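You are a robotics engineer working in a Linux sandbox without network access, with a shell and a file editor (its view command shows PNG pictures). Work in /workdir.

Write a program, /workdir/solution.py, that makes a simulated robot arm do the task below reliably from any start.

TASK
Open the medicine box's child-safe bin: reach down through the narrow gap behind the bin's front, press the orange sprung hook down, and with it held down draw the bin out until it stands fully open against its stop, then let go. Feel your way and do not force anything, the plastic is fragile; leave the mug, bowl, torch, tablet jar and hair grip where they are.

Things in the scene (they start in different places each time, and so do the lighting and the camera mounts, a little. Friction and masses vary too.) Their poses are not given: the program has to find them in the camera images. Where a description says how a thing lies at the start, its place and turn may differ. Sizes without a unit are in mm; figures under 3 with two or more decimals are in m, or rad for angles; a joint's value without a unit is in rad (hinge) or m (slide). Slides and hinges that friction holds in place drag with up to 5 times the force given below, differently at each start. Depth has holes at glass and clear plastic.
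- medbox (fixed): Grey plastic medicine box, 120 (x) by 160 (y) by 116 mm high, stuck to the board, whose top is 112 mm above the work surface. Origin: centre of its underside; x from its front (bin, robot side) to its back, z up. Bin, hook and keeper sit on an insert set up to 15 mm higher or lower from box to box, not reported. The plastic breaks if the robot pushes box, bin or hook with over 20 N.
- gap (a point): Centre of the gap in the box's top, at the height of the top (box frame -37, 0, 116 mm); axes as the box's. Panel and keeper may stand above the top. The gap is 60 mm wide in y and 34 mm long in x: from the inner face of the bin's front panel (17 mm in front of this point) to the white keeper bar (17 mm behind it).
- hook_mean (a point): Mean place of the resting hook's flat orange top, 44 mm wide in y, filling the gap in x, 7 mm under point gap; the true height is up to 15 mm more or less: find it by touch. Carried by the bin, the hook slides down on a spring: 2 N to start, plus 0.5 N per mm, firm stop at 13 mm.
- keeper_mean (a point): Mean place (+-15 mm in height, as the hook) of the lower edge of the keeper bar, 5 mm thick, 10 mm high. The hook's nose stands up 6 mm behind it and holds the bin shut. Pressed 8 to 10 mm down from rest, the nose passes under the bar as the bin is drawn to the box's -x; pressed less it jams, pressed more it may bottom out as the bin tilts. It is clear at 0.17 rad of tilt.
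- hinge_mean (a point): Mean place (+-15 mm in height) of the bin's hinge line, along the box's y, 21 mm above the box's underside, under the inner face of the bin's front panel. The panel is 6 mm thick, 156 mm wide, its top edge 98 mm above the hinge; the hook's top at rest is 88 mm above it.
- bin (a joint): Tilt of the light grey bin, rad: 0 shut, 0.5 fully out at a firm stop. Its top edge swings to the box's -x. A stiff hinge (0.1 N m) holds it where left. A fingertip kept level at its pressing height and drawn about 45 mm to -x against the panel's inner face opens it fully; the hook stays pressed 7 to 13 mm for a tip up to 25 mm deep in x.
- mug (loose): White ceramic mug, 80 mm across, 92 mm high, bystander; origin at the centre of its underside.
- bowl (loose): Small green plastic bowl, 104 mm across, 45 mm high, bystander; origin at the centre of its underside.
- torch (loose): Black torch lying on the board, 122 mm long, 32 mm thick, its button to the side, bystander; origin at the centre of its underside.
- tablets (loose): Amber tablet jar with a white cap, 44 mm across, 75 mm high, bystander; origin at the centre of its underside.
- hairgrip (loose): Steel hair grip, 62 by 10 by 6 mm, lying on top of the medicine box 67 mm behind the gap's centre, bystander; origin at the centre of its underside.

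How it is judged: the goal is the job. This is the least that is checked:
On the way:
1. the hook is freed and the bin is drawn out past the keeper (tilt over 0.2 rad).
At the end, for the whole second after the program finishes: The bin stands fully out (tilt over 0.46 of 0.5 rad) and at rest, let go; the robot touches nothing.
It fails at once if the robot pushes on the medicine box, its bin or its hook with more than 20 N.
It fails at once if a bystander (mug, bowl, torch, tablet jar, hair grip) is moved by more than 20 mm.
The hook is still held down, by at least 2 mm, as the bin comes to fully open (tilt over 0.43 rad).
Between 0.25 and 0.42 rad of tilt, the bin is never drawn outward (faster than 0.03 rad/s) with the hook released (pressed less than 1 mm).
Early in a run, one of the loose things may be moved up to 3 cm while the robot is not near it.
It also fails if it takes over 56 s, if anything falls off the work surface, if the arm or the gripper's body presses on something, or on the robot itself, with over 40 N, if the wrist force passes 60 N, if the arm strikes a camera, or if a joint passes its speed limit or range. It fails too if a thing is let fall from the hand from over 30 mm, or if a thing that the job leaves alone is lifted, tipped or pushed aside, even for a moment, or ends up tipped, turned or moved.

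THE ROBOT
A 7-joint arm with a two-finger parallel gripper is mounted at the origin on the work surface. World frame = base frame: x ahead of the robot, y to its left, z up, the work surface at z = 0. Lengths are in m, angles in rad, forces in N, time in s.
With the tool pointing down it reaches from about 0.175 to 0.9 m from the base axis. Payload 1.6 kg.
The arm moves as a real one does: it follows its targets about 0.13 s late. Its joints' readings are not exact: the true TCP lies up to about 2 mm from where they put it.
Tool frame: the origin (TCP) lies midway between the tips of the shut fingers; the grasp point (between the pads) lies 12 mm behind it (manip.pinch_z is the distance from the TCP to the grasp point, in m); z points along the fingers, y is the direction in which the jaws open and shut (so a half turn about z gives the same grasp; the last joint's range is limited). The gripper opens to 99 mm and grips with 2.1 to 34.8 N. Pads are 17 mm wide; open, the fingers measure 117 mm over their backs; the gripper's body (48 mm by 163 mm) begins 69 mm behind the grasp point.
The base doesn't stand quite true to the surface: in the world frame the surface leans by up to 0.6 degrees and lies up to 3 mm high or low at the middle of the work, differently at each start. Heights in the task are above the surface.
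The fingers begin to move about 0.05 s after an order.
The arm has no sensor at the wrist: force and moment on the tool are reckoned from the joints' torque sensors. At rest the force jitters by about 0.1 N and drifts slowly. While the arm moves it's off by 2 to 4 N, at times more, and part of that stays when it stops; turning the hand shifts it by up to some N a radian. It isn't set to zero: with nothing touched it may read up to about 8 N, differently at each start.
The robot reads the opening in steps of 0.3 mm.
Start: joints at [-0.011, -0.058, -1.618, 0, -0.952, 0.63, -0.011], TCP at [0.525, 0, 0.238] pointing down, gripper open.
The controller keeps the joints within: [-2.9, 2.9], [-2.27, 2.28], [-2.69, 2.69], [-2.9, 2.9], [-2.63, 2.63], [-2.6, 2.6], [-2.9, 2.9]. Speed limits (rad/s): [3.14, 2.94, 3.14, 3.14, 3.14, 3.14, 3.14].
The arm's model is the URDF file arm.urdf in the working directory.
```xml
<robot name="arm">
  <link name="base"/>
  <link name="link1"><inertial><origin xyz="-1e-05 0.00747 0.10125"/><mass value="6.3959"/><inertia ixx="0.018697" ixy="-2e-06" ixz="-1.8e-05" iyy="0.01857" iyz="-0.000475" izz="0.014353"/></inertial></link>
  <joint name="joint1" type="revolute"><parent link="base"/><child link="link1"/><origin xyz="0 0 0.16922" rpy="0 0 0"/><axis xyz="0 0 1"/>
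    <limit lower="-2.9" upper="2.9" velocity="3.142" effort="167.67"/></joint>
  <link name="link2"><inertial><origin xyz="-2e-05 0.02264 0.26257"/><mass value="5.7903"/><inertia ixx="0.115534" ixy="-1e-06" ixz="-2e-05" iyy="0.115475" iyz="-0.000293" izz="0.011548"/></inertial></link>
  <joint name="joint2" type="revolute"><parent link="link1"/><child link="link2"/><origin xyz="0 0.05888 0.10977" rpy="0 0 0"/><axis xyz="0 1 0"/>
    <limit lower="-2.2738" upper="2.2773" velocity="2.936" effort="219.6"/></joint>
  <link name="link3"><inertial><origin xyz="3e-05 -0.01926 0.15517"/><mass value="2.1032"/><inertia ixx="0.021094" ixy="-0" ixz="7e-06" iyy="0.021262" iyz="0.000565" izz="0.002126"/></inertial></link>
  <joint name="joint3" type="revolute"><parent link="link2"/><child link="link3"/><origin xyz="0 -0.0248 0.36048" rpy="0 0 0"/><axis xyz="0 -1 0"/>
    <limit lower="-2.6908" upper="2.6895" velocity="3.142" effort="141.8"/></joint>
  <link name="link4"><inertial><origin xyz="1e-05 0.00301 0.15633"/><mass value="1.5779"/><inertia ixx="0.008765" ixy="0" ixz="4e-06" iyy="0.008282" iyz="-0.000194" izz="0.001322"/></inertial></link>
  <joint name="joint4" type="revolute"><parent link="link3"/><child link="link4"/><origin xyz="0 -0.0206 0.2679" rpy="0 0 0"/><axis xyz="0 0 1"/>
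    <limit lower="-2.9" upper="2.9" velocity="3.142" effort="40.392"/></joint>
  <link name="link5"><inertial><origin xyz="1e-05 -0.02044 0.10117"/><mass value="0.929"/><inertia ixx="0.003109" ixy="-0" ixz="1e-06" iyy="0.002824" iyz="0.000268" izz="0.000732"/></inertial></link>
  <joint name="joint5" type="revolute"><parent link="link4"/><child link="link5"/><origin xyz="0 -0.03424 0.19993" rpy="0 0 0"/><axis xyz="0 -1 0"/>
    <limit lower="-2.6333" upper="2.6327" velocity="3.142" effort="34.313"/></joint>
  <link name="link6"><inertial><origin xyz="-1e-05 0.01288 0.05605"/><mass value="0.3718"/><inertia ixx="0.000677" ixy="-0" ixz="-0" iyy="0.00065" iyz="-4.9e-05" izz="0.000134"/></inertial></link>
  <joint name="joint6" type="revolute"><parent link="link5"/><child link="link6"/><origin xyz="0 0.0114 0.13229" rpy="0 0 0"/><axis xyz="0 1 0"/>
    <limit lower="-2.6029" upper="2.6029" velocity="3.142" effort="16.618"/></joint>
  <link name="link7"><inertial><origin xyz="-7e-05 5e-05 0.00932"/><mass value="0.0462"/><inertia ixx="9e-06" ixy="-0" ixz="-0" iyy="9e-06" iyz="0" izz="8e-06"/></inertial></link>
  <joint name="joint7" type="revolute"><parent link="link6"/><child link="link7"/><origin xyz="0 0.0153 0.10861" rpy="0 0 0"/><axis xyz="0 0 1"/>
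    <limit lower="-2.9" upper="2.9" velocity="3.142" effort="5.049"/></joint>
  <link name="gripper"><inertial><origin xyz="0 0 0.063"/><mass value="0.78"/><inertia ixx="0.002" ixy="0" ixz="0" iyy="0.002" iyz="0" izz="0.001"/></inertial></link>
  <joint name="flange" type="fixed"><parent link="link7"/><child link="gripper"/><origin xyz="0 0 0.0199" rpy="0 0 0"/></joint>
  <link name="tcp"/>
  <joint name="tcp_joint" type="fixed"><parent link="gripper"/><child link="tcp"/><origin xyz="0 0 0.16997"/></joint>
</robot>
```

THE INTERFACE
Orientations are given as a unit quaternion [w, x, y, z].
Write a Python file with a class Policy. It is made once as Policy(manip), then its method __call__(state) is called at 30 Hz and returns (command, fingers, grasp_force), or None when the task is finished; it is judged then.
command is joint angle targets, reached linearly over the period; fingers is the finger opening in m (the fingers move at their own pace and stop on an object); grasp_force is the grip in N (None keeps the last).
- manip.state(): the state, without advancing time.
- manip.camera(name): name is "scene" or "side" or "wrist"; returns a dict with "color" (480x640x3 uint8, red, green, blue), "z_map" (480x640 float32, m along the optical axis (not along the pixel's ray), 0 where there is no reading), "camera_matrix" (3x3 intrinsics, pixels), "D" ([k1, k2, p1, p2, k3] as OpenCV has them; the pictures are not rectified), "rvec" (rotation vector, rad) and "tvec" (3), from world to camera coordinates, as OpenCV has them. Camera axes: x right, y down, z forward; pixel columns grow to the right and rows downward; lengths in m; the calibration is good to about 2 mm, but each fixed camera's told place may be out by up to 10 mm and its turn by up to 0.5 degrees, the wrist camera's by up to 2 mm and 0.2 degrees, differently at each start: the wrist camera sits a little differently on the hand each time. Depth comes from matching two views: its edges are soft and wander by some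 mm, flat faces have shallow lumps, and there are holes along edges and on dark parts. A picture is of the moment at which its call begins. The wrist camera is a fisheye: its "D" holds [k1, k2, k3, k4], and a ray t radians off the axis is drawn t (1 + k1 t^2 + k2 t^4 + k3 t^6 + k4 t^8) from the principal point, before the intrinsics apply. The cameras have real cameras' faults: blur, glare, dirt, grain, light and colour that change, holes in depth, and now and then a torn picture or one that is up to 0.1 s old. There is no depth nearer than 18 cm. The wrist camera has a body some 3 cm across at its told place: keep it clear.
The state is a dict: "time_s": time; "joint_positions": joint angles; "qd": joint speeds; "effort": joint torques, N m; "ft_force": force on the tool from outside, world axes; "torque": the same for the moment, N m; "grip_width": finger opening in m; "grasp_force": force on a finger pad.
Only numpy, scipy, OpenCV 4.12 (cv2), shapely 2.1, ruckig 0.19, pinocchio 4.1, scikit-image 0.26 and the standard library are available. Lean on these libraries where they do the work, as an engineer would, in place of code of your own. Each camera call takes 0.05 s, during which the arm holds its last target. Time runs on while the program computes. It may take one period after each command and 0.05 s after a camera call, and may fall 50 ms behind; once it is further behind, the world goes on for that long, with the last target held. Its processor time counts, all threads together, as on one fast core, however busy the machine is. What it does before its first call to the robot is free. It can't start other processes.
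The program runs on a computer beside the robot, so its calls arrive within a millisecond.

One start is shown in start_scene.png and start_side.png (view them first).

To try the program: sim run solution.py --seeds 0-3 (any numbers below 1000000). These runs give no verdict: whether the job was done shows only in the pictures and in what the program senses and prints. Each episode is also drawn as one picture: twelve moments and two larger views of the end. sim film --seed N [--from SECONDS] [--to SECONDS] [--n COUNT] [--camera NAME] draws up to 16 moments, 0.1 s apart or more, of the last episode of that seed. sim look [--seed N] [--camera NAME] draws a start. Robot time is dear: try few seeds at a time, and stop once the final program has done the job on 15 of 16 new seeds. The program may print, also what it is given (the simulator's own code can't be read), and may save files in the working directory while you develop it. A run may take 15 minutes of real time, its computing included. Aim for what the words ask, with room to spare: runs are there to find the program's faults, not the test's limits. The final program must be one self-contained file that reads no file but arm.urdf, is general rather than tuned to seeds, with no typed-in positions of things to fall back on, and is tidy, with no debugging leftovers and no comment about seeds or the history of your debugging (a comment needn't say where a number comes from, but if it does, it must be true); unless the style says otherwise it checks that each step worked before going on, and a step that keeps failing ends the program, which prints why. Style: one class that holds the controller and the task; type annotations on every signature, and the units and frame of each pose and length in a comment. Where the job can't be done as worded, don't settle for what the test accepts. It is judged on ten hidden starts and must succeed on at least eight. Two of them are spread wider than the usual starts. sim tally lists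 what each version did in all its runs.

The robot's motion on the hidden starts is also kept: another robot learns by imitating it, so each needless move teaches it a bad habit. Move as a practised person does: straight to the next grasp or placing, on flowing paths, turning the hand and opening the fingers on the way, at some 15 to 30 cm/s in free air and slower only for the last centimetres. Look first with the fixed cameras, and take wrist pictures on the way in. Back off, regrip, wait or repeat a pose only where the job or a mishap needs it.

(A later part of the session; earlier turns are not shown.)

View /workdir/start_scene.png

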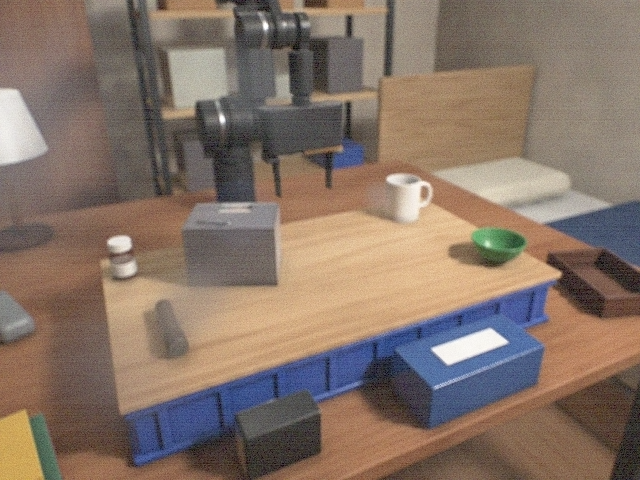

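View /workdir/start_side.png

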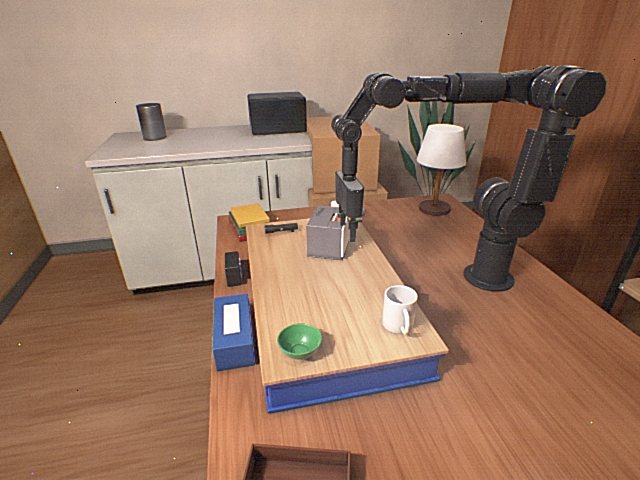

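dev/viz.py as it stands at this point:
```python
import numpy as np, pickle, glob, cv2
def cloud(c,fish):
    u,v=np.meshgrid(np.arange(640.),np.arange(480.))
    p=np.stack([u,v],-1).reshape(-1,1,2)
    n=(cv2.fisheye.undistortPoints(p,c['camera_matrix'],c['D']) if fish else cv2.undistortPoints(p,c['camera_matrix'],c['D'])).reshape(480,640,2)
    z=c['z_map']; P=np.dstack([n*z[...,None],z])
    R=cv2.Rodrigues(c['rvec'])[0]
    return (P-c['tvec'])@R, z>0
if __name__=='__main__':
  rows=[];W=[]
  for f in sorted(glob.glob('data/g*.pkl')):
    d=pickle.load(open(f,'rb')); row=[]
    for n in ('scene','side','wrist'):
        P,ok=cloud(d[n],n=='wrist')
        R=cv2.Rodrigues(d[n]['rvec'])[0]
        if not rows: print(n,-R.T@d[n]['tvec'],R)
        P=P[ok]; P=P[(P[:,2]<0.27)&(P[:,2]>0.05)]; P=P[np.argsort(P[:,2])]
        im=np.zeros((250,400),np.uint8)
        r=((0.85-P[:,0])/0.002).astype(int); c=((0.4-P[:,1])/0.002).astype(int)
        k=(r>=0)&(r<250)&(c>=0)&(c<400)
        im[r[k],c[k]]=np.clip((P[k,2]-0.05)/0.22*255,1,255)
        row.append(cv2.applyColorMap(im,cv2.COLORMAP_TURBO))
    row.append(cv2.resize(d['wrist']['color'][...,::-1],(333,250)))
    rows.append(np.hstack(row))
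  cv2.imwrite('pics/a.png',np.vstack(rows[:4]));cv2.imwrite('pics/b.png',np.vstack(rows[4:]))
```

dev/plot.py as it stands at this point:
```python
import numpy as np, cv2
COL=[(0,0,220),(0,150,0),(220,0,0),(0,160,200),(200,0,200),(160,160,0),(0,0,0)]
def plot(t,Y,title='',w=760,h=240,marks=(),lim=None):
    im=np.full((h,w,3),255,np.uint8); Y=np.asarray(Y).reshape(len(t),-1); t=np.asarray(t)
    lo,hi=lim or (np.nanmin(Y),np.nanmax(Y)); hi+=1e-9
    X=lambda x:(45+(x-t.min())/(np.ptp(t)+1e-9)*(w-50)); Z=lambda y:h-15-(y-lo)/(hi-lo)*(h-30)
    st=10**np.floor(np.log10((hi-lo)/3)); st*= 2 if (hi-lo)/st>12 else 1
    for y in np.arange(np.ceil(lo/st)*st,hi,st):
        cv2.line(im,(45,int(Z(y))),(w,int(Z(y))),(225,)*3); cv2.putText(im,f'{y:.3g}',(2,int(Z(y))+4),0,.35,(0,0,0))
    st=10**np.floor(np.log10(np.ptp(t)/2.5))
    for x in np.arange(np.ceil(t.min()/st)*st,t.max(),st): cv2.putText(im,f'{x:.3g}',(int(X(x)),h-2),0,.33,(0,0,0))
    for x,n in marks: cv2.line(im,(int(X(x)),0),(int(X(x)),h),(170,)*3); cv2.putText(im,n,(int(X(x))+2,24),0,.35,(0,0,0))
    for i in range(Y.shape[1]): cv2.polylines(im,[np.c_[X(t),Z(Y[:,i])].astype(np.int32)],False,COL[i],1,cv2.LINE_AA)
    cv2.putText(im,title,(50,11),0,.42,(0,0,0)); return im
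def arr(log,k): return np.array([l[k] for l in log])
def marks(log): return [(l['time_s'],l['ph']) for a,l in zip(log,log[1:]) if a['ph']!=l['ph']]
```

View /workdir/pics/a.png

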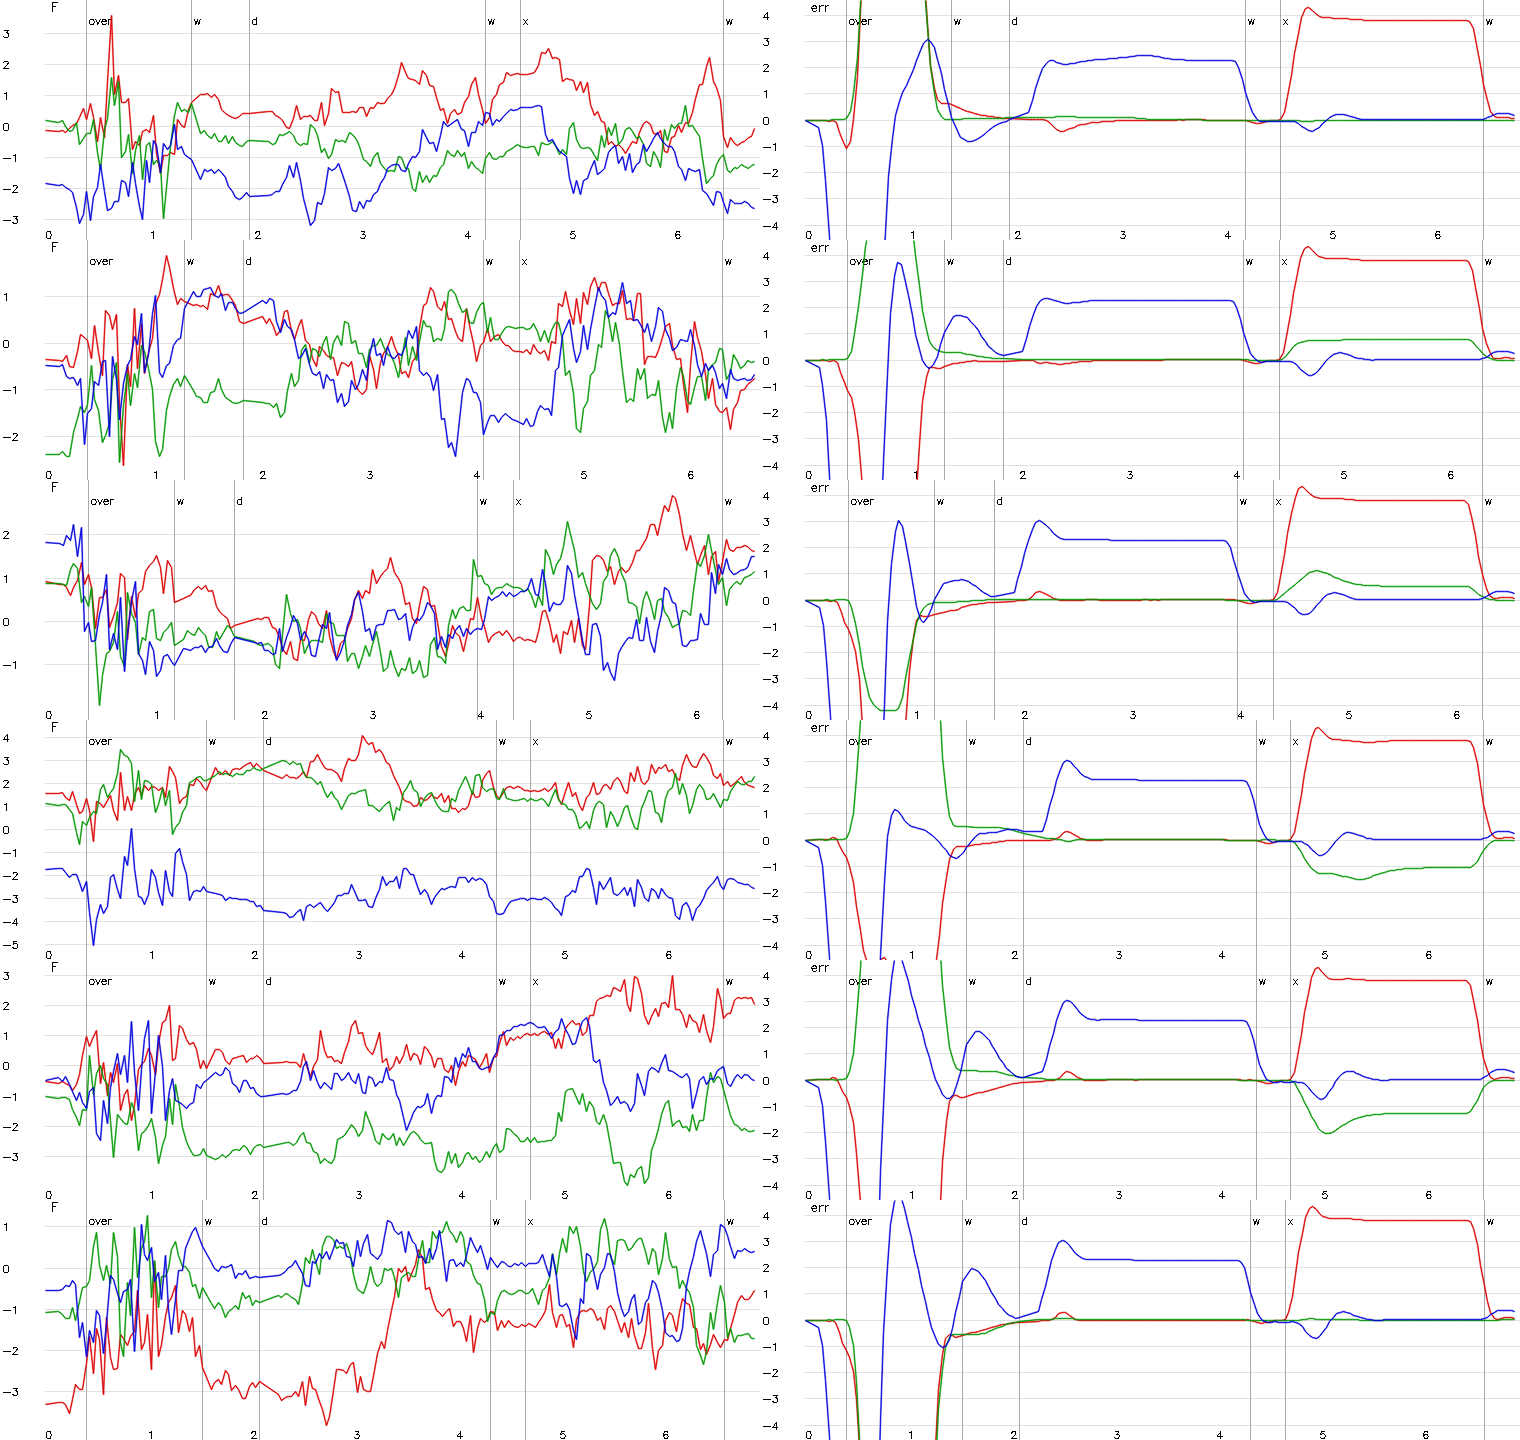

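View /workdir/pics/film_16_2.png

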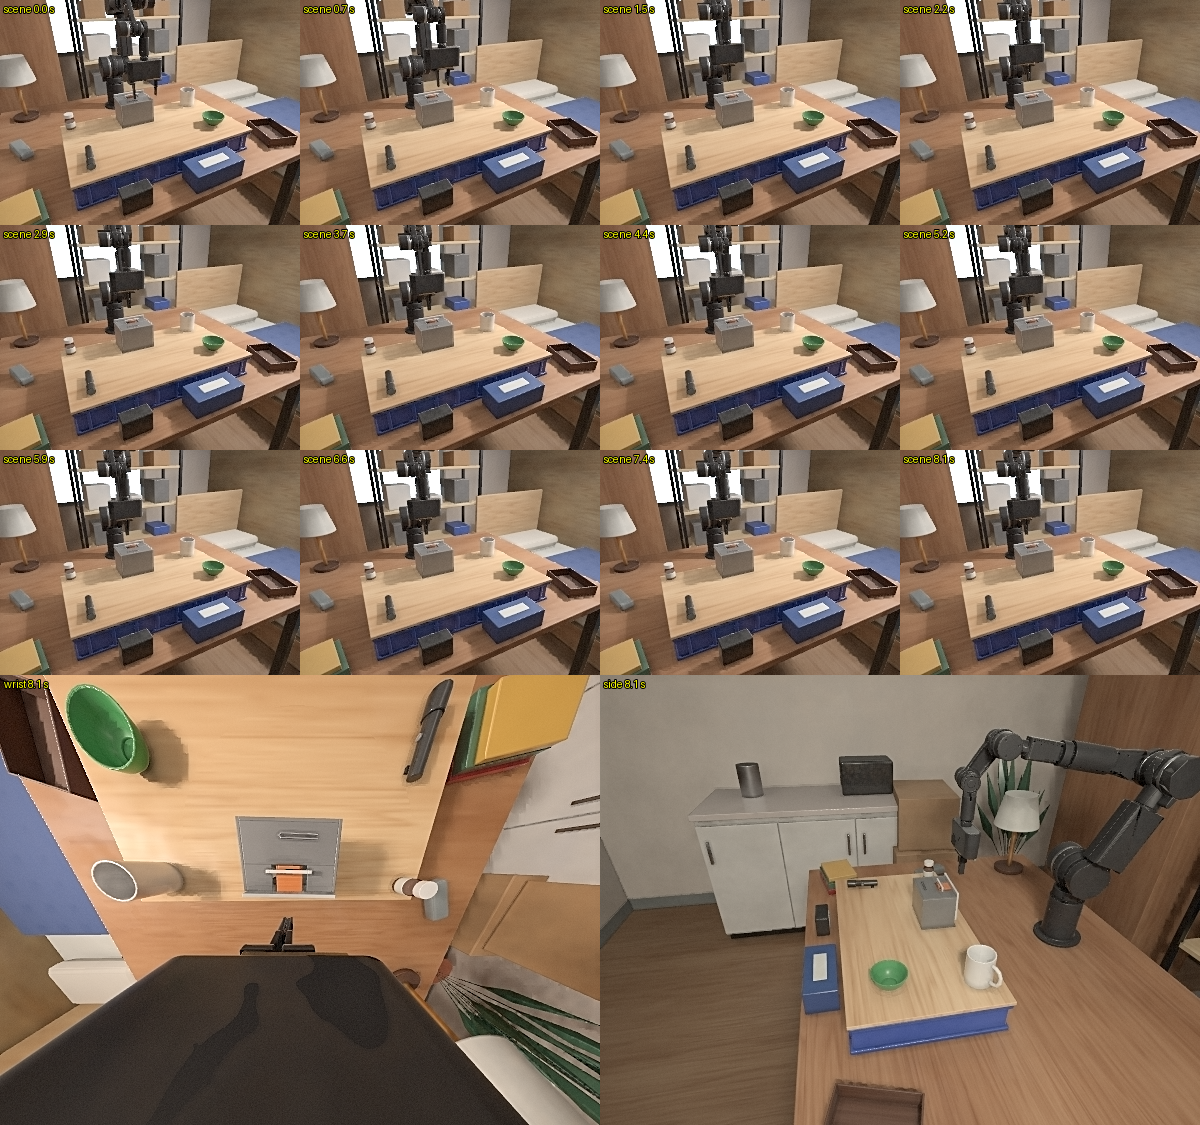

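```bash
cd /workdir; cat > dev/v4.py <<'E'
import sys; sys.path.insert(0,'dev')
from viz import *
from plot import *
A=[]
for f in sorted(glob.glob('data/h*.pkl')):
    log,pics=pickle.load(open(f,'rb'))
    for c in pics[2:4]:
        P,ok=cloud(c,True); col=c['color'][ok]; P=P[ok]; p=[l for l in log if l['ph']=='w'][0]['cmd']
        k=(np.linalg.norm(P[:,:2]-p[:2],axis=1)<.15)&(P[:,2]>.19)&(P[:,2]<.26); P=P[k]; col=col[k]
        top=np.median(P[:,2]); T=P[P[:,2]>top-.015]
        (x,y),(w,h),a=cv2.minAreaRect((T[:,:2]*1000).astype(np.float32)); a=np.radians(a+(90 if w>h else 0)); a=(a+np.pi/2)%np.pi-np.pi/2
        L=np.c_[(P[:,:2]*1000-[x,y])@np.array([[np.cos(a),-np.sin(a)],[np.sin(a),np.cos(a)]]),(P[:,2]-top)*1000]
        hk=(abs(L[:,0]+37)<10)&(abs(L[:,1])<15)
        print(np.round([x,y,w,h,a,top*1000,np.median(L[hk,2]),np.std(L[hk,2])],2), np.median(col[hk],0), np.median(col,0))
    im=np.full((240,760,3),255,np.uint8)
    k=abs(L[:,1])<18
    for q,cc in zip(L[k],col[k]): cv2.circle(im,(int(380+q[0]*5),int(110-q[2]*5)),1,tuple(int(v) for v in cc[::-1]),-1)
    for xx in(-60,-54,-20,-15,60): cv2.line(im,(380+xx*5,0),(380+xx*5,240),(255,0,0))
    A.append(im)
cv2.imwrite('pics/a.png',np.hstack([np.vstack(A[:4]),np.vstack(A[4:])]))
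E
python3 dev/v4.py
```

View /workdir/pics/a.png

```text
[ 4.7854e+02 -4.6120e+01  1.6702e+02  1.3392e+02 -2.0000e-02  2.2501e+02
  2.3200e+00  6.9000e-01] [182. 107.  71.] [113. 108. 103.]
[ 4.7802e+02 -4.8770e+01  1.6581e+02  1.3455e+02 -2.0000e-02  2.2499e+02
  2.3300e+00  6.4000e-01] [176.  103.5  69. ] [109.  104.5 100. ]
[6.1065e+02 4.3000e-01 1.3169e+02 1.6629e+02 2.1000e-01 2.2700e+02
 8.0000e-02 6.8000e-01] [104.  59.  38.] [68. 63. 64.]
[ 6.0962e+02 -4.3000e-01  1.3289e+02  1.6521e+02  2.4000e-01  2.2701e+02
 -3.0000e-02  7.8000e-01] [104.  59.  38.] [68. 62. 64.]
[ 5.9885e+02  1.5680e+01  1.2922e+02  1.6400e+02  1.6000e-01  2.2577e+02
 -4.6700e+00  6.4000e-01] [132.  73.  46.] [84. 77. 80.]
[ 5.9873e+02  1.5650e+01  1.2867e+02  1.6411e+02  1.6000e-01  2.2577e+02
 -4.6900e+00  7.0000e-01] [131.  72.  46.] [83. 77. 80.]
[ 5.9046e+02 -1.3338e+02  1.6416e+02  1.2704e+02 -2.5000e-01  2.2905e+02
 -9.9600e+00  6.8000e-01] [247. 160. 105.] [175. 165. 163.]
[ 5.9051e+02 -1.3352e+02  1.6525e+02  1.2716e+02 -2.5000e-01  2.2907e+02
 -1.0000e+01  6.8000e-01] [247. 159. 105.] [176. 166. 163.]
[ 6.7939e+02 -5.7940e+01  1.6408e+02  1.3321e+02 -3.1000e-01  2.2410e+02
  4.3400e+00  8.2000e-01] [127.  62.  39.] [74. 66. 65.]
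[ 6.7990e+02 -5.8310e+01  1.6385e+02  1.3222e+02 -3.0000e-01  2.2410e+02
  4.3400e+00  6.5000e-01] [127.  62.  39.] [74. 66. 65.]
[ 6.7655e+02  1.0936e+02  1.6395e+02  1.2920e+02 -2.0000e-02  2.2706e+02
 -6.5700e+00  6.6000e-01] [222. 126.  81.] [132. 128. 126.]
[ 6.7687e+02  1.0899e+02  1.6479e+02  1.2899e+02 -2.0000e-02  2.2705e+02
 -6.6100e+00  6.7000e-01] [222. 126.  81.] [133. 128. 126.]
[ 5.6841e+02 -5.1710e+01  1.2828e+02  1.6359e+02  2.0000e-01  2.3101e+02
 -5.4400e+00  6.8000e-01] [190. 116.  83.] [126. 123. 127.]
[ 5.6769e+02 -5.1970e+01  1.2918e+02  1.6337e+02  2.0000e-01  2.3103e+02
 -5.4600e+00  6.7000e-01] [177. 107.  77.] [114. 113. 116.]
[615.48  21.94 167.07 129.06  -0.65 228.99  -5.99   0.67] [160. 109.  84.] [ 88.  96. 102.]
[614.96  20.21 164.33 128.34  -0.65 228.96  -6.02   0.65] [161. 109.  84.] [ 90.  99. 105.]
```

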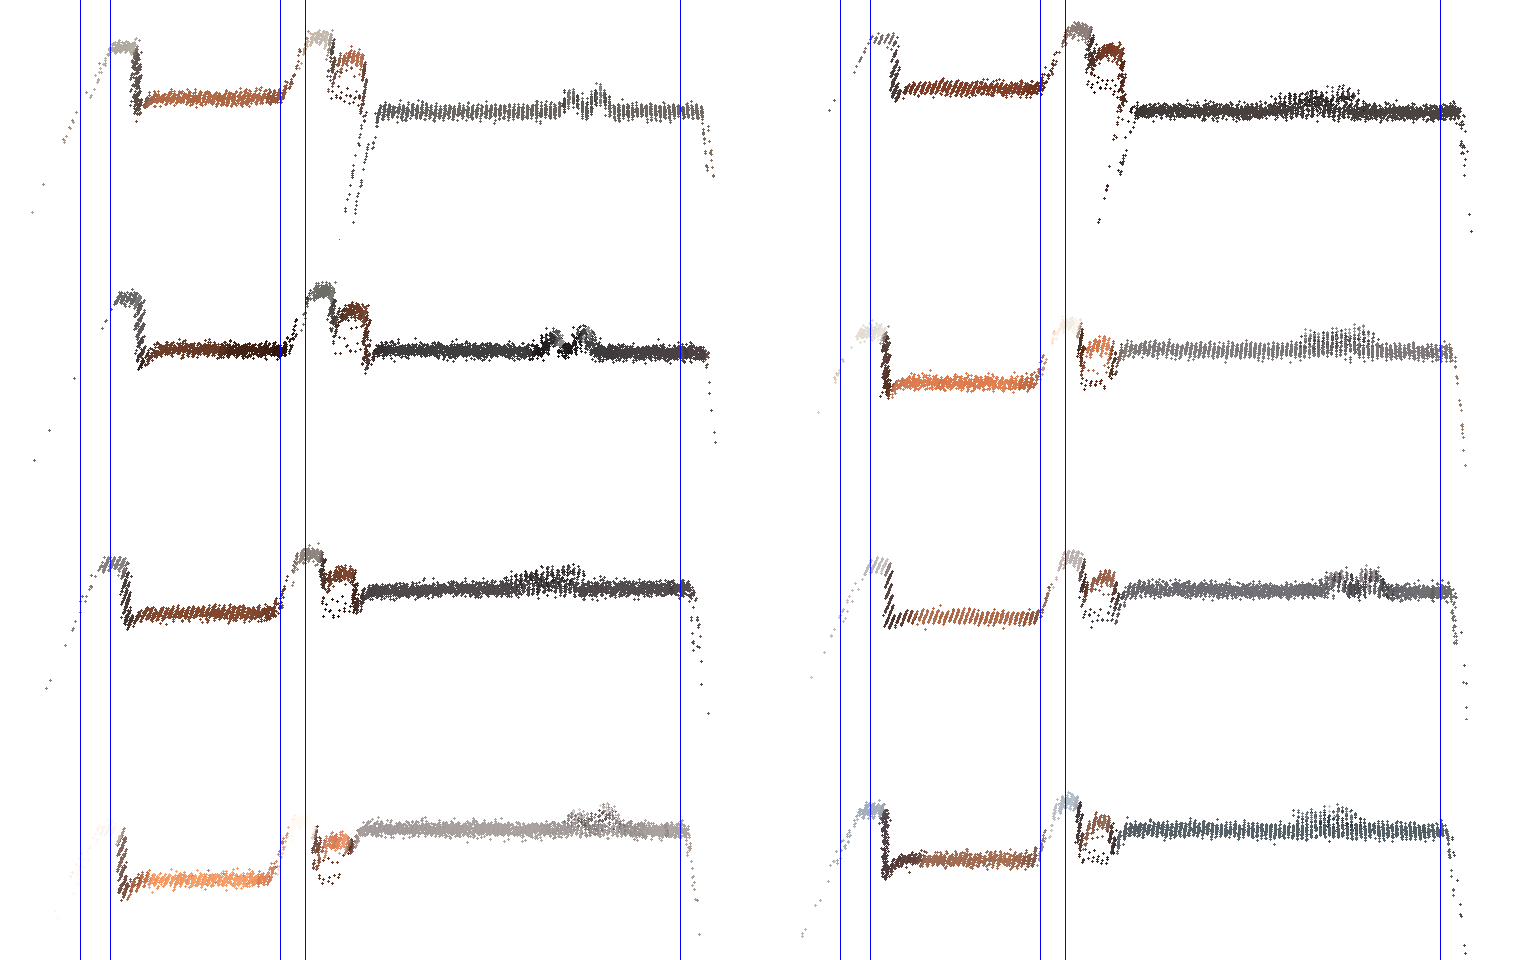

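```bash
cd /workdir; cat dev/base.py > dev/probe.py; cat >> dev/probe.py <<'E'
    def fine(s,c,a):
        from scipy.optimize import least_squares
        from scipy.stats import binned_statistic as bs
        P=s.cloud(c,True,1); P=P[(np.linalg.norm(P[:,:2]-s.c,axis=1)<.125)&(abs(P[:,2]-.228)<.035)]
        top=np.median(P[:,2]); T=P[abs(P[:,2]-top)<.003,:2]
        rot=lambda a:np.array([[np.cos(a),-np.sin(a)],[np.sin(a),np.cos(a)]])
        L=(T-s.c)@rot(a)
        def ext(i,sg):
            b=np.floor(L[:,1-i]/.008); m=np.median(L[:,1-i]); o=[]
            for k in np.unique(b[abs(L[:,1-i]-m)<(.06,.04)[i]]): Q=L[b==k]; o.append(Q[np.argmax(sg*Q[:,i])])
            return np.array(o)
        B,Le,Ri=ext(0,1),ext(1,1),ext(1,-1)
        def res(x):
            f=lambda Q:(Q-x[:2])@rot(x[2]); return np.r_[f(B)[:,0]-.06,f(Le)[:,1]-.08,f(Ri)[:,1]+.08]
        r=least_squares(res,np.zeros(3),loss='soft_l1',f_scale=.001); x=r.x
        cc=s.c+rot(a)@x[:2]; a+=x[2]; g=cc-.037*rot(a)[:,0]
        L=(P[:,:2]-g)@rot(a); hz=np.median(P[(abs(L[:,0])<.01)&(abs(L[:,1])<.015),2])
        print('fine',cc,a,top,hz,np.median(abs(r.fun)))
        return g,a,hz
    def task(s):
        s.tag='p'
        yield from s.begin()
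        g,a,hz=s.fine(s.pics[-1],s.a); s.pics[0]['hz']=(g,a,hz)
        s.ph='in'; yield from s.go([*g,hz+.02,a],.15)
        s.ph='d'; F=[]
        s.aim([*g,hz-.017,a],.008)
        while not s.step():
            yield
            F.append(s.st['ft_force'][2])
            if s.inp.current_position[2]<hz-.009: s.aim([*g,hz-.017,a],.003)
            if len(F)>30 and F[-1]-np.mean(F[:30])>11.5: break
        z=s.fk(s.st['joint_positions'])[2]; print('stop at',(z-hz)*1e3)
        s.ph='back'; yield from s.go([*g,z+.004,a],.02)
        yield from s.wait(10); s.pics.append(s.m.camera('wrist'))
        u=np.array([np.cos(a),np.sin(a)]); F0=s.st['ft_force'][:2]@u
        s.ph='x'; yield from s.go([*(g-.046*u),z+.004,a],.015,until=lambda:s.st['ft_force'][:2]@u-F0>12)
        s.ph='x2'; yield from s.go([*(g-.06*u),z+.004,a],.005,until=lambda:s.st['ft_force'][:2]@u-F0>12)
        p=s.fk(s.st['joint_positions']); print('drawn',(g-p[:2])@u)
        s.pics.append(s.m.camera('wrist'))
        s.ph='up'; p[:2]-=.004*u; p[2]+=.009; yield from s.go(p,.02)
        p[2]+=.06; yield from s.go(p,.15)
        yield from s.wait(10); s.pics.append(s.m.camera('wrist'))
E
sim run dev/probe.py --seeds 0-2
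cat > dev/v5.py <<'E'
import sys,glob,pickle; sys.path.insert(0,'dev')
from plot import *
R=[]
for f in sorted(glob.glob('data/p*.pkl'))[-3:]:
    log,pics=pickle.load(open(f,'rb')); g,a,hz=pics[0]['hz']; log=[l for l in log if l['ph'] not in('rise','over')]
    Rm=np.array([[np.cos(a),-np.sin(a),0],[np.sin(a),np.cos(a),0],[0,0,1]])
    t=arr(log,'time_s'); F=arr(log,'ft_force')@Rm; p=(arr(log,'p')[:,:3]-[*g,hz])@Rm*1e3; c=(arr(log,'cmd')[:,:3]-[*g,hz])@Rm*1e3
    cd=np.array([np.interp(t-.15,t,c[:,i]) for i in range(3)]).T
    d=np.array([l['ph'] in('d',) for l in log]);x=np.array([l['ph'] in('x','x2') for l in log])
    R.append(np.hstack([plot(t,F,'F',marks=marks(log)),plot(t,p-cd,'err',marks=marks(log),lim=(-1.5,1.5))]))
    R.append(np.hstack([plot(-p[d,2],np.c_[F[d],(p-cd)[d,2]*10],'F vs depth'),plot(-p[x,0],np.c_[F[x],(p-cd)[x,0]*10],'F vs draw')]))
cv2.imwrite('pics/a.png',np.vstack(R))
E
python3 dev/v5.py
```

View /workdir/pics/a.png

```text
seed 0: ran (13.82 s, 0.23 s of it while the program computed)
  peaks (forces smoothed over 0.04 s; joint_speed as a share of its limit): {'wrist_N': 16.69, 'joint_speed': 0.14}
  printed:
    coarse 0.5915967407226562 -0.13533702087402344 -0.26916755558707095 158.260986328125 130.13899612426758 0.12400243965024473
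    fine [ 0.59272361 -0.13175311] -0.2608820497425039 0.2290530100887276 0.21911338516482878 0.0003554036953280909
    stop at -13.802915341009331
    drawn 0.011759353498504543
seed 1: ran (16.8 s, 0.23 s of it while the program computed)
  peaks (forces smoothed over 0.04 s; joint_speed as a share of its limit): {'wrist_N': 10.77, 'joint_speed': 0.17}
  printed:
    coarse 0.618397933959961 -0.01188987731933594 0.20749621823664555 133.3402862548828 159.45211029052734 0.10840530144656696
    fine [0.61437818 0.00180484] 0.22154641783182388 0.2270010018596873 0.2270491327021859 0.00035643786260075236
    stop at -13.43816806153289
    drawn 0.05135418083220201
seed 2: ran (13.17 s, 0.21 s of it while the program computed)
  peaks (forces smoothed over 0.04 s; joint_speed as a share of its limit): {'wrist_N': 11.8, 'joint_speed': 0.18}
  printed:
    coarse 0.4785 -0.04600000000000004 0.0 153.0 132.0 0.10794564532907015
    fine [ 0.48256493 -0.0458528 ] -0.024023033625461487 0.22501289929938173 0.22735877297501209 0.0002590474892760902
    stop at -11.964640910070157
    drawn 0.016993124952268696
seed 0 drawn, picture: /workdir/pics/film_19_0.png
seed 1 drawn, picture: /workdir/pics/film_19_1.png
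seed 2 drawn, picture: /workdir/pics/film_19_2.png
3 run
```

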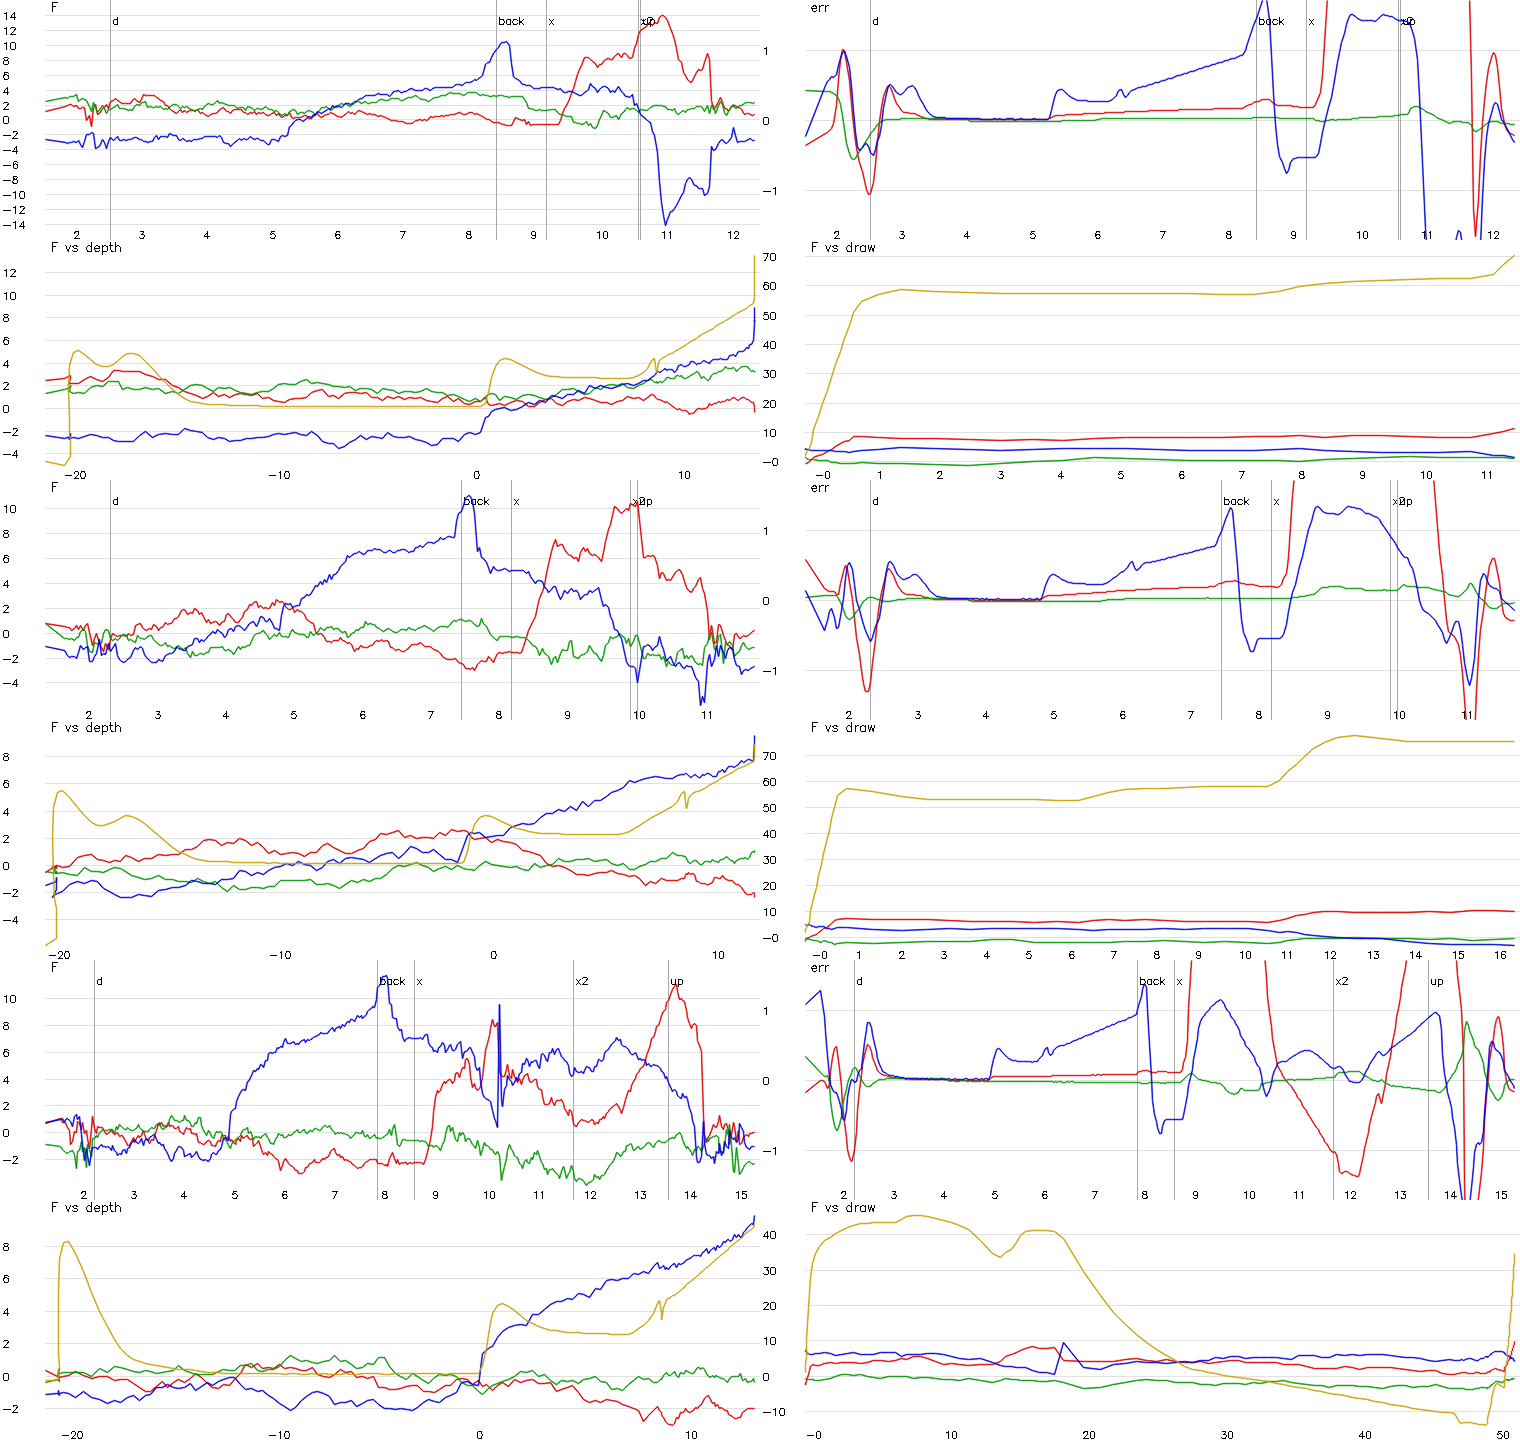

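```bash
cd /workdir; sim film --seed 0 --from 8.8 --to 12.4 --n 12 --camera wrist
cat > dev/v6.py <<'E'
import sys,glob,pickle; sys.path.insert(0,'dev')
from plot import *
from viz import cloud
R=[]
for f in sorted(glob.glob('data/p*.pkl'))[-3:]:
    log,pics=pickle.load(open(f,'rb')); g,a,hz=pics[0]['hz']
    Rm=np.array([[np.cos(a),-np.sin(a),0],[np.sin(a),np.cos(a),0],[0,0,1]])
    P,ok=cloud(pics[-1],True); col=pics[-1]['color'][ok]; L=(P[ok]-[*g,hz-.088])@Rm*1e3+[17,0,0]
    im=np.full((300,600,3),255,np.uint8); k=abs(L[:,1])<18
    for q,cc in zip(L[k],col[k]): cv2.circle(im,(int(330+q[0]*5),int(550-q[2]*5)),1,tuple(int(v) for v in cc[::-1]),-1)
    for th in(0,.5):
        S=np.array([[-6,98],[0,98],[0,88],[34,88]])@np.array([[np.cos(th),np.sin(th)],[-np.sin(th),np.cos(th)]])
        cv2.polylines(im,[np.c_[330+S[:,0]*5,550-S[:,1]*5].astype(np.int32)],False,(255,0,0))
    R.append(np.hstack([cv2.resize(p['color'][200:400,220:420,::-1],(300,300),interpolation=cv2.INTER_CUBIC) for p in pics[-3:]]+[im]))
cv2.imwrite('pics/a.png',np.vstack(R))
log=[l for l in log if l['ph'] in('x','x2','up')]
p=(arr(log,'p')[:,:3]-[*g,hz])@Rm*1e3; c=(arr(log,'cmd')[:,:3]-[*g,hz])@Rm*1e3;F=arr(log,'ft_force')@Rm
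np.set_printoptions(suppress=True,precision=2,linewidth=200)
print(np.c_[arr(log,'time_s'),c,p,F][::3])
E
python3 dev/v6.py
```

View /workdir/pics/a.png

```text
picture: /workdir/pics/part_0_0.png
[[  8.65  -0.04  -0.03  -9.44   0.11  -0.04 -10.    -2.24  -0.58   7.01]
 [  8.8   -1.3   -0.08  -9.44   0.11  -0.04 -10.    -2.3   -0.56   6.96]
 [  8.9   -2.84  -0.08  -9.44   0.02  -0.02  -9.65  -1.49  -0.87   7.31]
 [  9.    -4.37  -0.07  -9.44  -0.15   0.02  -9.29   0.46  -0.94   6.37]
 [  9.1   -5.91  -0.06  -9.44  -0.4   -0.06  -8.84   3.16  -1.02   6.01]
 [  9.2   -7.44  -0.06  -9.44  -1.3   -0.07  -8.54   3.56  -0.87   6.74]
 [  9.3   -8.98  -0.05  -9.44  -2.55  -0.09  -8.47   3.92   0.5    6.22]
 [  9.4  -10.52  -0.05  -9.44  -3.9   -0.09  -8.38   3.7    0.38   6.14]
 [  9.5  -12.05  -0.04  -9.44  -5.4   -0.09  -8.32   4.46  -0.65   6.59]
 [  9.6  -13.59  -0.04  -9.44  -6.85  -0.12  -8.31   4.9    0.02   5.55]
 [  9.7  -15.13  -0.03  -9.44  -8.26  -0.2   -8.45   5.53  -0.39   6.14]
 [  9.8  -16.66  -0.02  -9.44  -9.96  -0.23  -8.56   3.41  -0.84   5.99]
 [  9.9  -18.2   -0.02  -9.44 -11.73  -0.22  -8.67   3.14  -0.6    4.64]
 [ 10.   -19.74  -0.01  -9.44 -14.06  -0.15  -8.85   4.13  -1.21   2.94]
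 [ 10.1  -21.27  -0.01  -9.44 -15.19  -0.17  -8.98   6.68  -0.93   2.51]
 [ 10.2  -22.81  -0.    -9.44 -16.37  -0.16  -9.07   8.42  -1.23   1.68]
 [ 10.3  -24.34   0.01  -9.44 -17.94  -0.15  -9.23   8.2   -1.35   0.42]
 [ 10.4  -25.88   0.01  -9.44 -21.28  -0.06  -9.49   4.16  -3.09   1.93]
 [ 10.5  -27.42   0.02  -9.44 -23.92  -0.03  -9.65   5.08  -1.29   4.25]
 [ 10.6  -28.95   0.02  -9.44 -26.05  -0.    -9.39   4.71  -1.32   3.5 ]
 [ 10.7  -30.49   0.03  -9.44 -27.98   0.01  -9.2    3.78  -1.81   3.89]
 [ 10.8  -32.03   0.03  -9.44 -29.66   0.02  -9.18   3.9   -2.63   5.14]
 [ 10.9  -33.56   0.04  -9.44 -31.3    0.03  -9.15   4.4   -2.22   5.43]
 [ 11.   -35.1    0.05  -9.44 -32.92   0.04  -9.1    3.84  -1.97   5.23]
 [ 11.1  -36.63   0.05  -9.44 -34.57   0.05  -9.05   3.41  -1.34   5.06]
 [ 11.2  -38.17   0.06  -9.44 -36.23   0.05  -9.03   2.67  -2.24   5.91]
 [ 11.3  -39.71   0.06  -9.44 -37.88   0.06  -9.02   2.15  -3.11   5.34]
 [ 11.4  -41.24   0.07  -9.44 -39.54   0.07  -9.04   2.35  -2.64   6.25]
 [ 11.5  -42.78   0.07  -9.44 -41.19   0.08  -9.09   2.39  -3.16   6.25]
 [ 11.6  -44.32   0.08  -9.44 -42.84   0.1   -9.15   2.17  -2.53   5.55]
 [ 11.7  -45.78   0.07  -9.44 -44.49   0.11  -9.22   1.3   -3.05   5.04]
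 [ 11.8  -46.04  -0.01  -9.44 -46.12   0.12  -9.28   0.7   -2.88   4.31]
 [ 11.9  -46.54  -0.02  -9.44 -47.18   0.11  -9.25   0.76  -3.39   4.49]
 [ 12.   -47.05  -0.01  -9.44 -47.6    0.09  -9.3    0.91  -3.51   4.43]
 [ 12.1  -47.56  -0.01  -9.44 -48.12   0.1   -9.43   0.79  -3.72   4.85]
 [ 12.2  -48.08  -0.01  -9.44 -48.67   0.11  -9.47   0.94  -3.47   4.56]
 [ 12.3  -48.59  -0.01  -9.44 -49.2    0.11  -9.48   0.71  -3.25   5.45]
 [ 12.4  -49.1   -0.01  -9.44 -49.42   0.06  -9.4    1.18  -3.19   5.44]
 [ 12.5  -49.61  -0.01  -9.44 -49.6    0.03  -9.26   1.58  -2.55   6.17]
 [ 12.6  -50.12  -0.01  -9.44 -49.77  -0.01  -9.13   1.97  -2.03   6.69]
 [ 12.7  -50.64  -0.01  -9.44 -50.07  -0.03  -9.03   1.95  -1.54   6.87]
 [ 12.8  -51.15  -0.    -9.44 -50.58  -0.03  -9.09   1.89  -1.36   6.45]
 [ 12.9  -51.66  -0.    -9.44 -50.68  -0.08  -9.03   3.13  -0.91   6.19]
 [ 13.   -52.17  -0.    -9.44 -50.79  -0.09  -8.96   3.8   -1.32   5.86]
 [ 13.1  -52.69  -0.    -9.44 -50.89  -0.1   -8.91   4.52  -1.03   5.49]
 [ 13.2  -53.2    0.    -9.44 -50.97  -0.1   -8.86   4.92  -1.11   5.47]
 [ 13.3  -53.71   0.    -9.44 -51.06  -0.11  -8.8    6.15  -0.73   5.14]
 [ 13.4  -54.22   0.    -9.44 -51.13  -0.12  -8.75   7.12  -1.09   5.05]
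 [ 13.5  -54.73   0.    -9.44 -51.21  -0.13  -8.68   7.99  -0.55   4.97]
 [ 13.6  -55.25   0.01  -9.44 -51.29  -0.13  -8.62   9.04  -0.71   4.48]
 [ 13.7  -55.72   0.02  -9.4  -51.35  -0.14  -8.55   9.86  -0.48   3.72]
 [ 13.85 -55.67  -0.01  -7.93 -51.45  -0.15  -8.44  11.    -0.14   3.07]
 [ 13.95 -55.6   -0.04  -5.93 -51.58  -0.16  -8.15   9.99  -0.23   2.54]
 [ 14.05 -55.54  -0.06  -3.93 -52.15  -0.1   -6.99   9.14  -1.14   2.73]
 [ 14.15 -55.47  -0.09  -1.93 -52.99  -0.01  -5.32   7.79  -1.49   1.43]
 [ 14.25 -55.4   -0.12   0.01 -53.78   0.09  -3.84   7.97  -1.34  -1.77]
 [ 14.35 -55.35  -0.14   0.45 -54.42   0.23  -2.57   6.03  -1.42  -1.76]
 [ 14.45 -55.35  -0.14   1.45 -58.     0.69  -1.73  -0.71  -0.39  -1.61]
 [ 14.55 -55.35  -0.14   8.15 -57.73   0.49  -0.91   0.14  -0.36  -1.89]
 [ 14.65 -55.35  -0.14  21.4  -57.12   0.31   3.01   0.39  -0.19  -1.4 ]
 [ 14.75 -55.35  -0.14  36.39 -56.67   0.18  13.42   0.51  -1.4   -1.67]
 [ 14.85 -55.35  -0.14  50.39 -55.58  -0.12  28.77   0.68   0.21  -0.99]
 [ 14.95 -55.35  -0.14  58.69 -54.91  -0.3   44.27  -0.09  -0.97  -0.31]
 [ 15.05 -55.35  -0.14  60.44 -54.5   -0.41  55.83  -0.57  -1.08  -0.71]
 [ 15.15 -55.35  -0.14  60.45 -54.64  -0.38  60.37  -0.82  -2.9    0.41]
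 [ 15.25 -55.35  -0.14  60.45 -55.38  -0.17  60.54  -0.09  -2.26  -1.1 ]
 [ 15.35 -55.35  -0.14  60.45 -55.5   -0.14  60.41  -0.05  -2.27  -1.05]]
```

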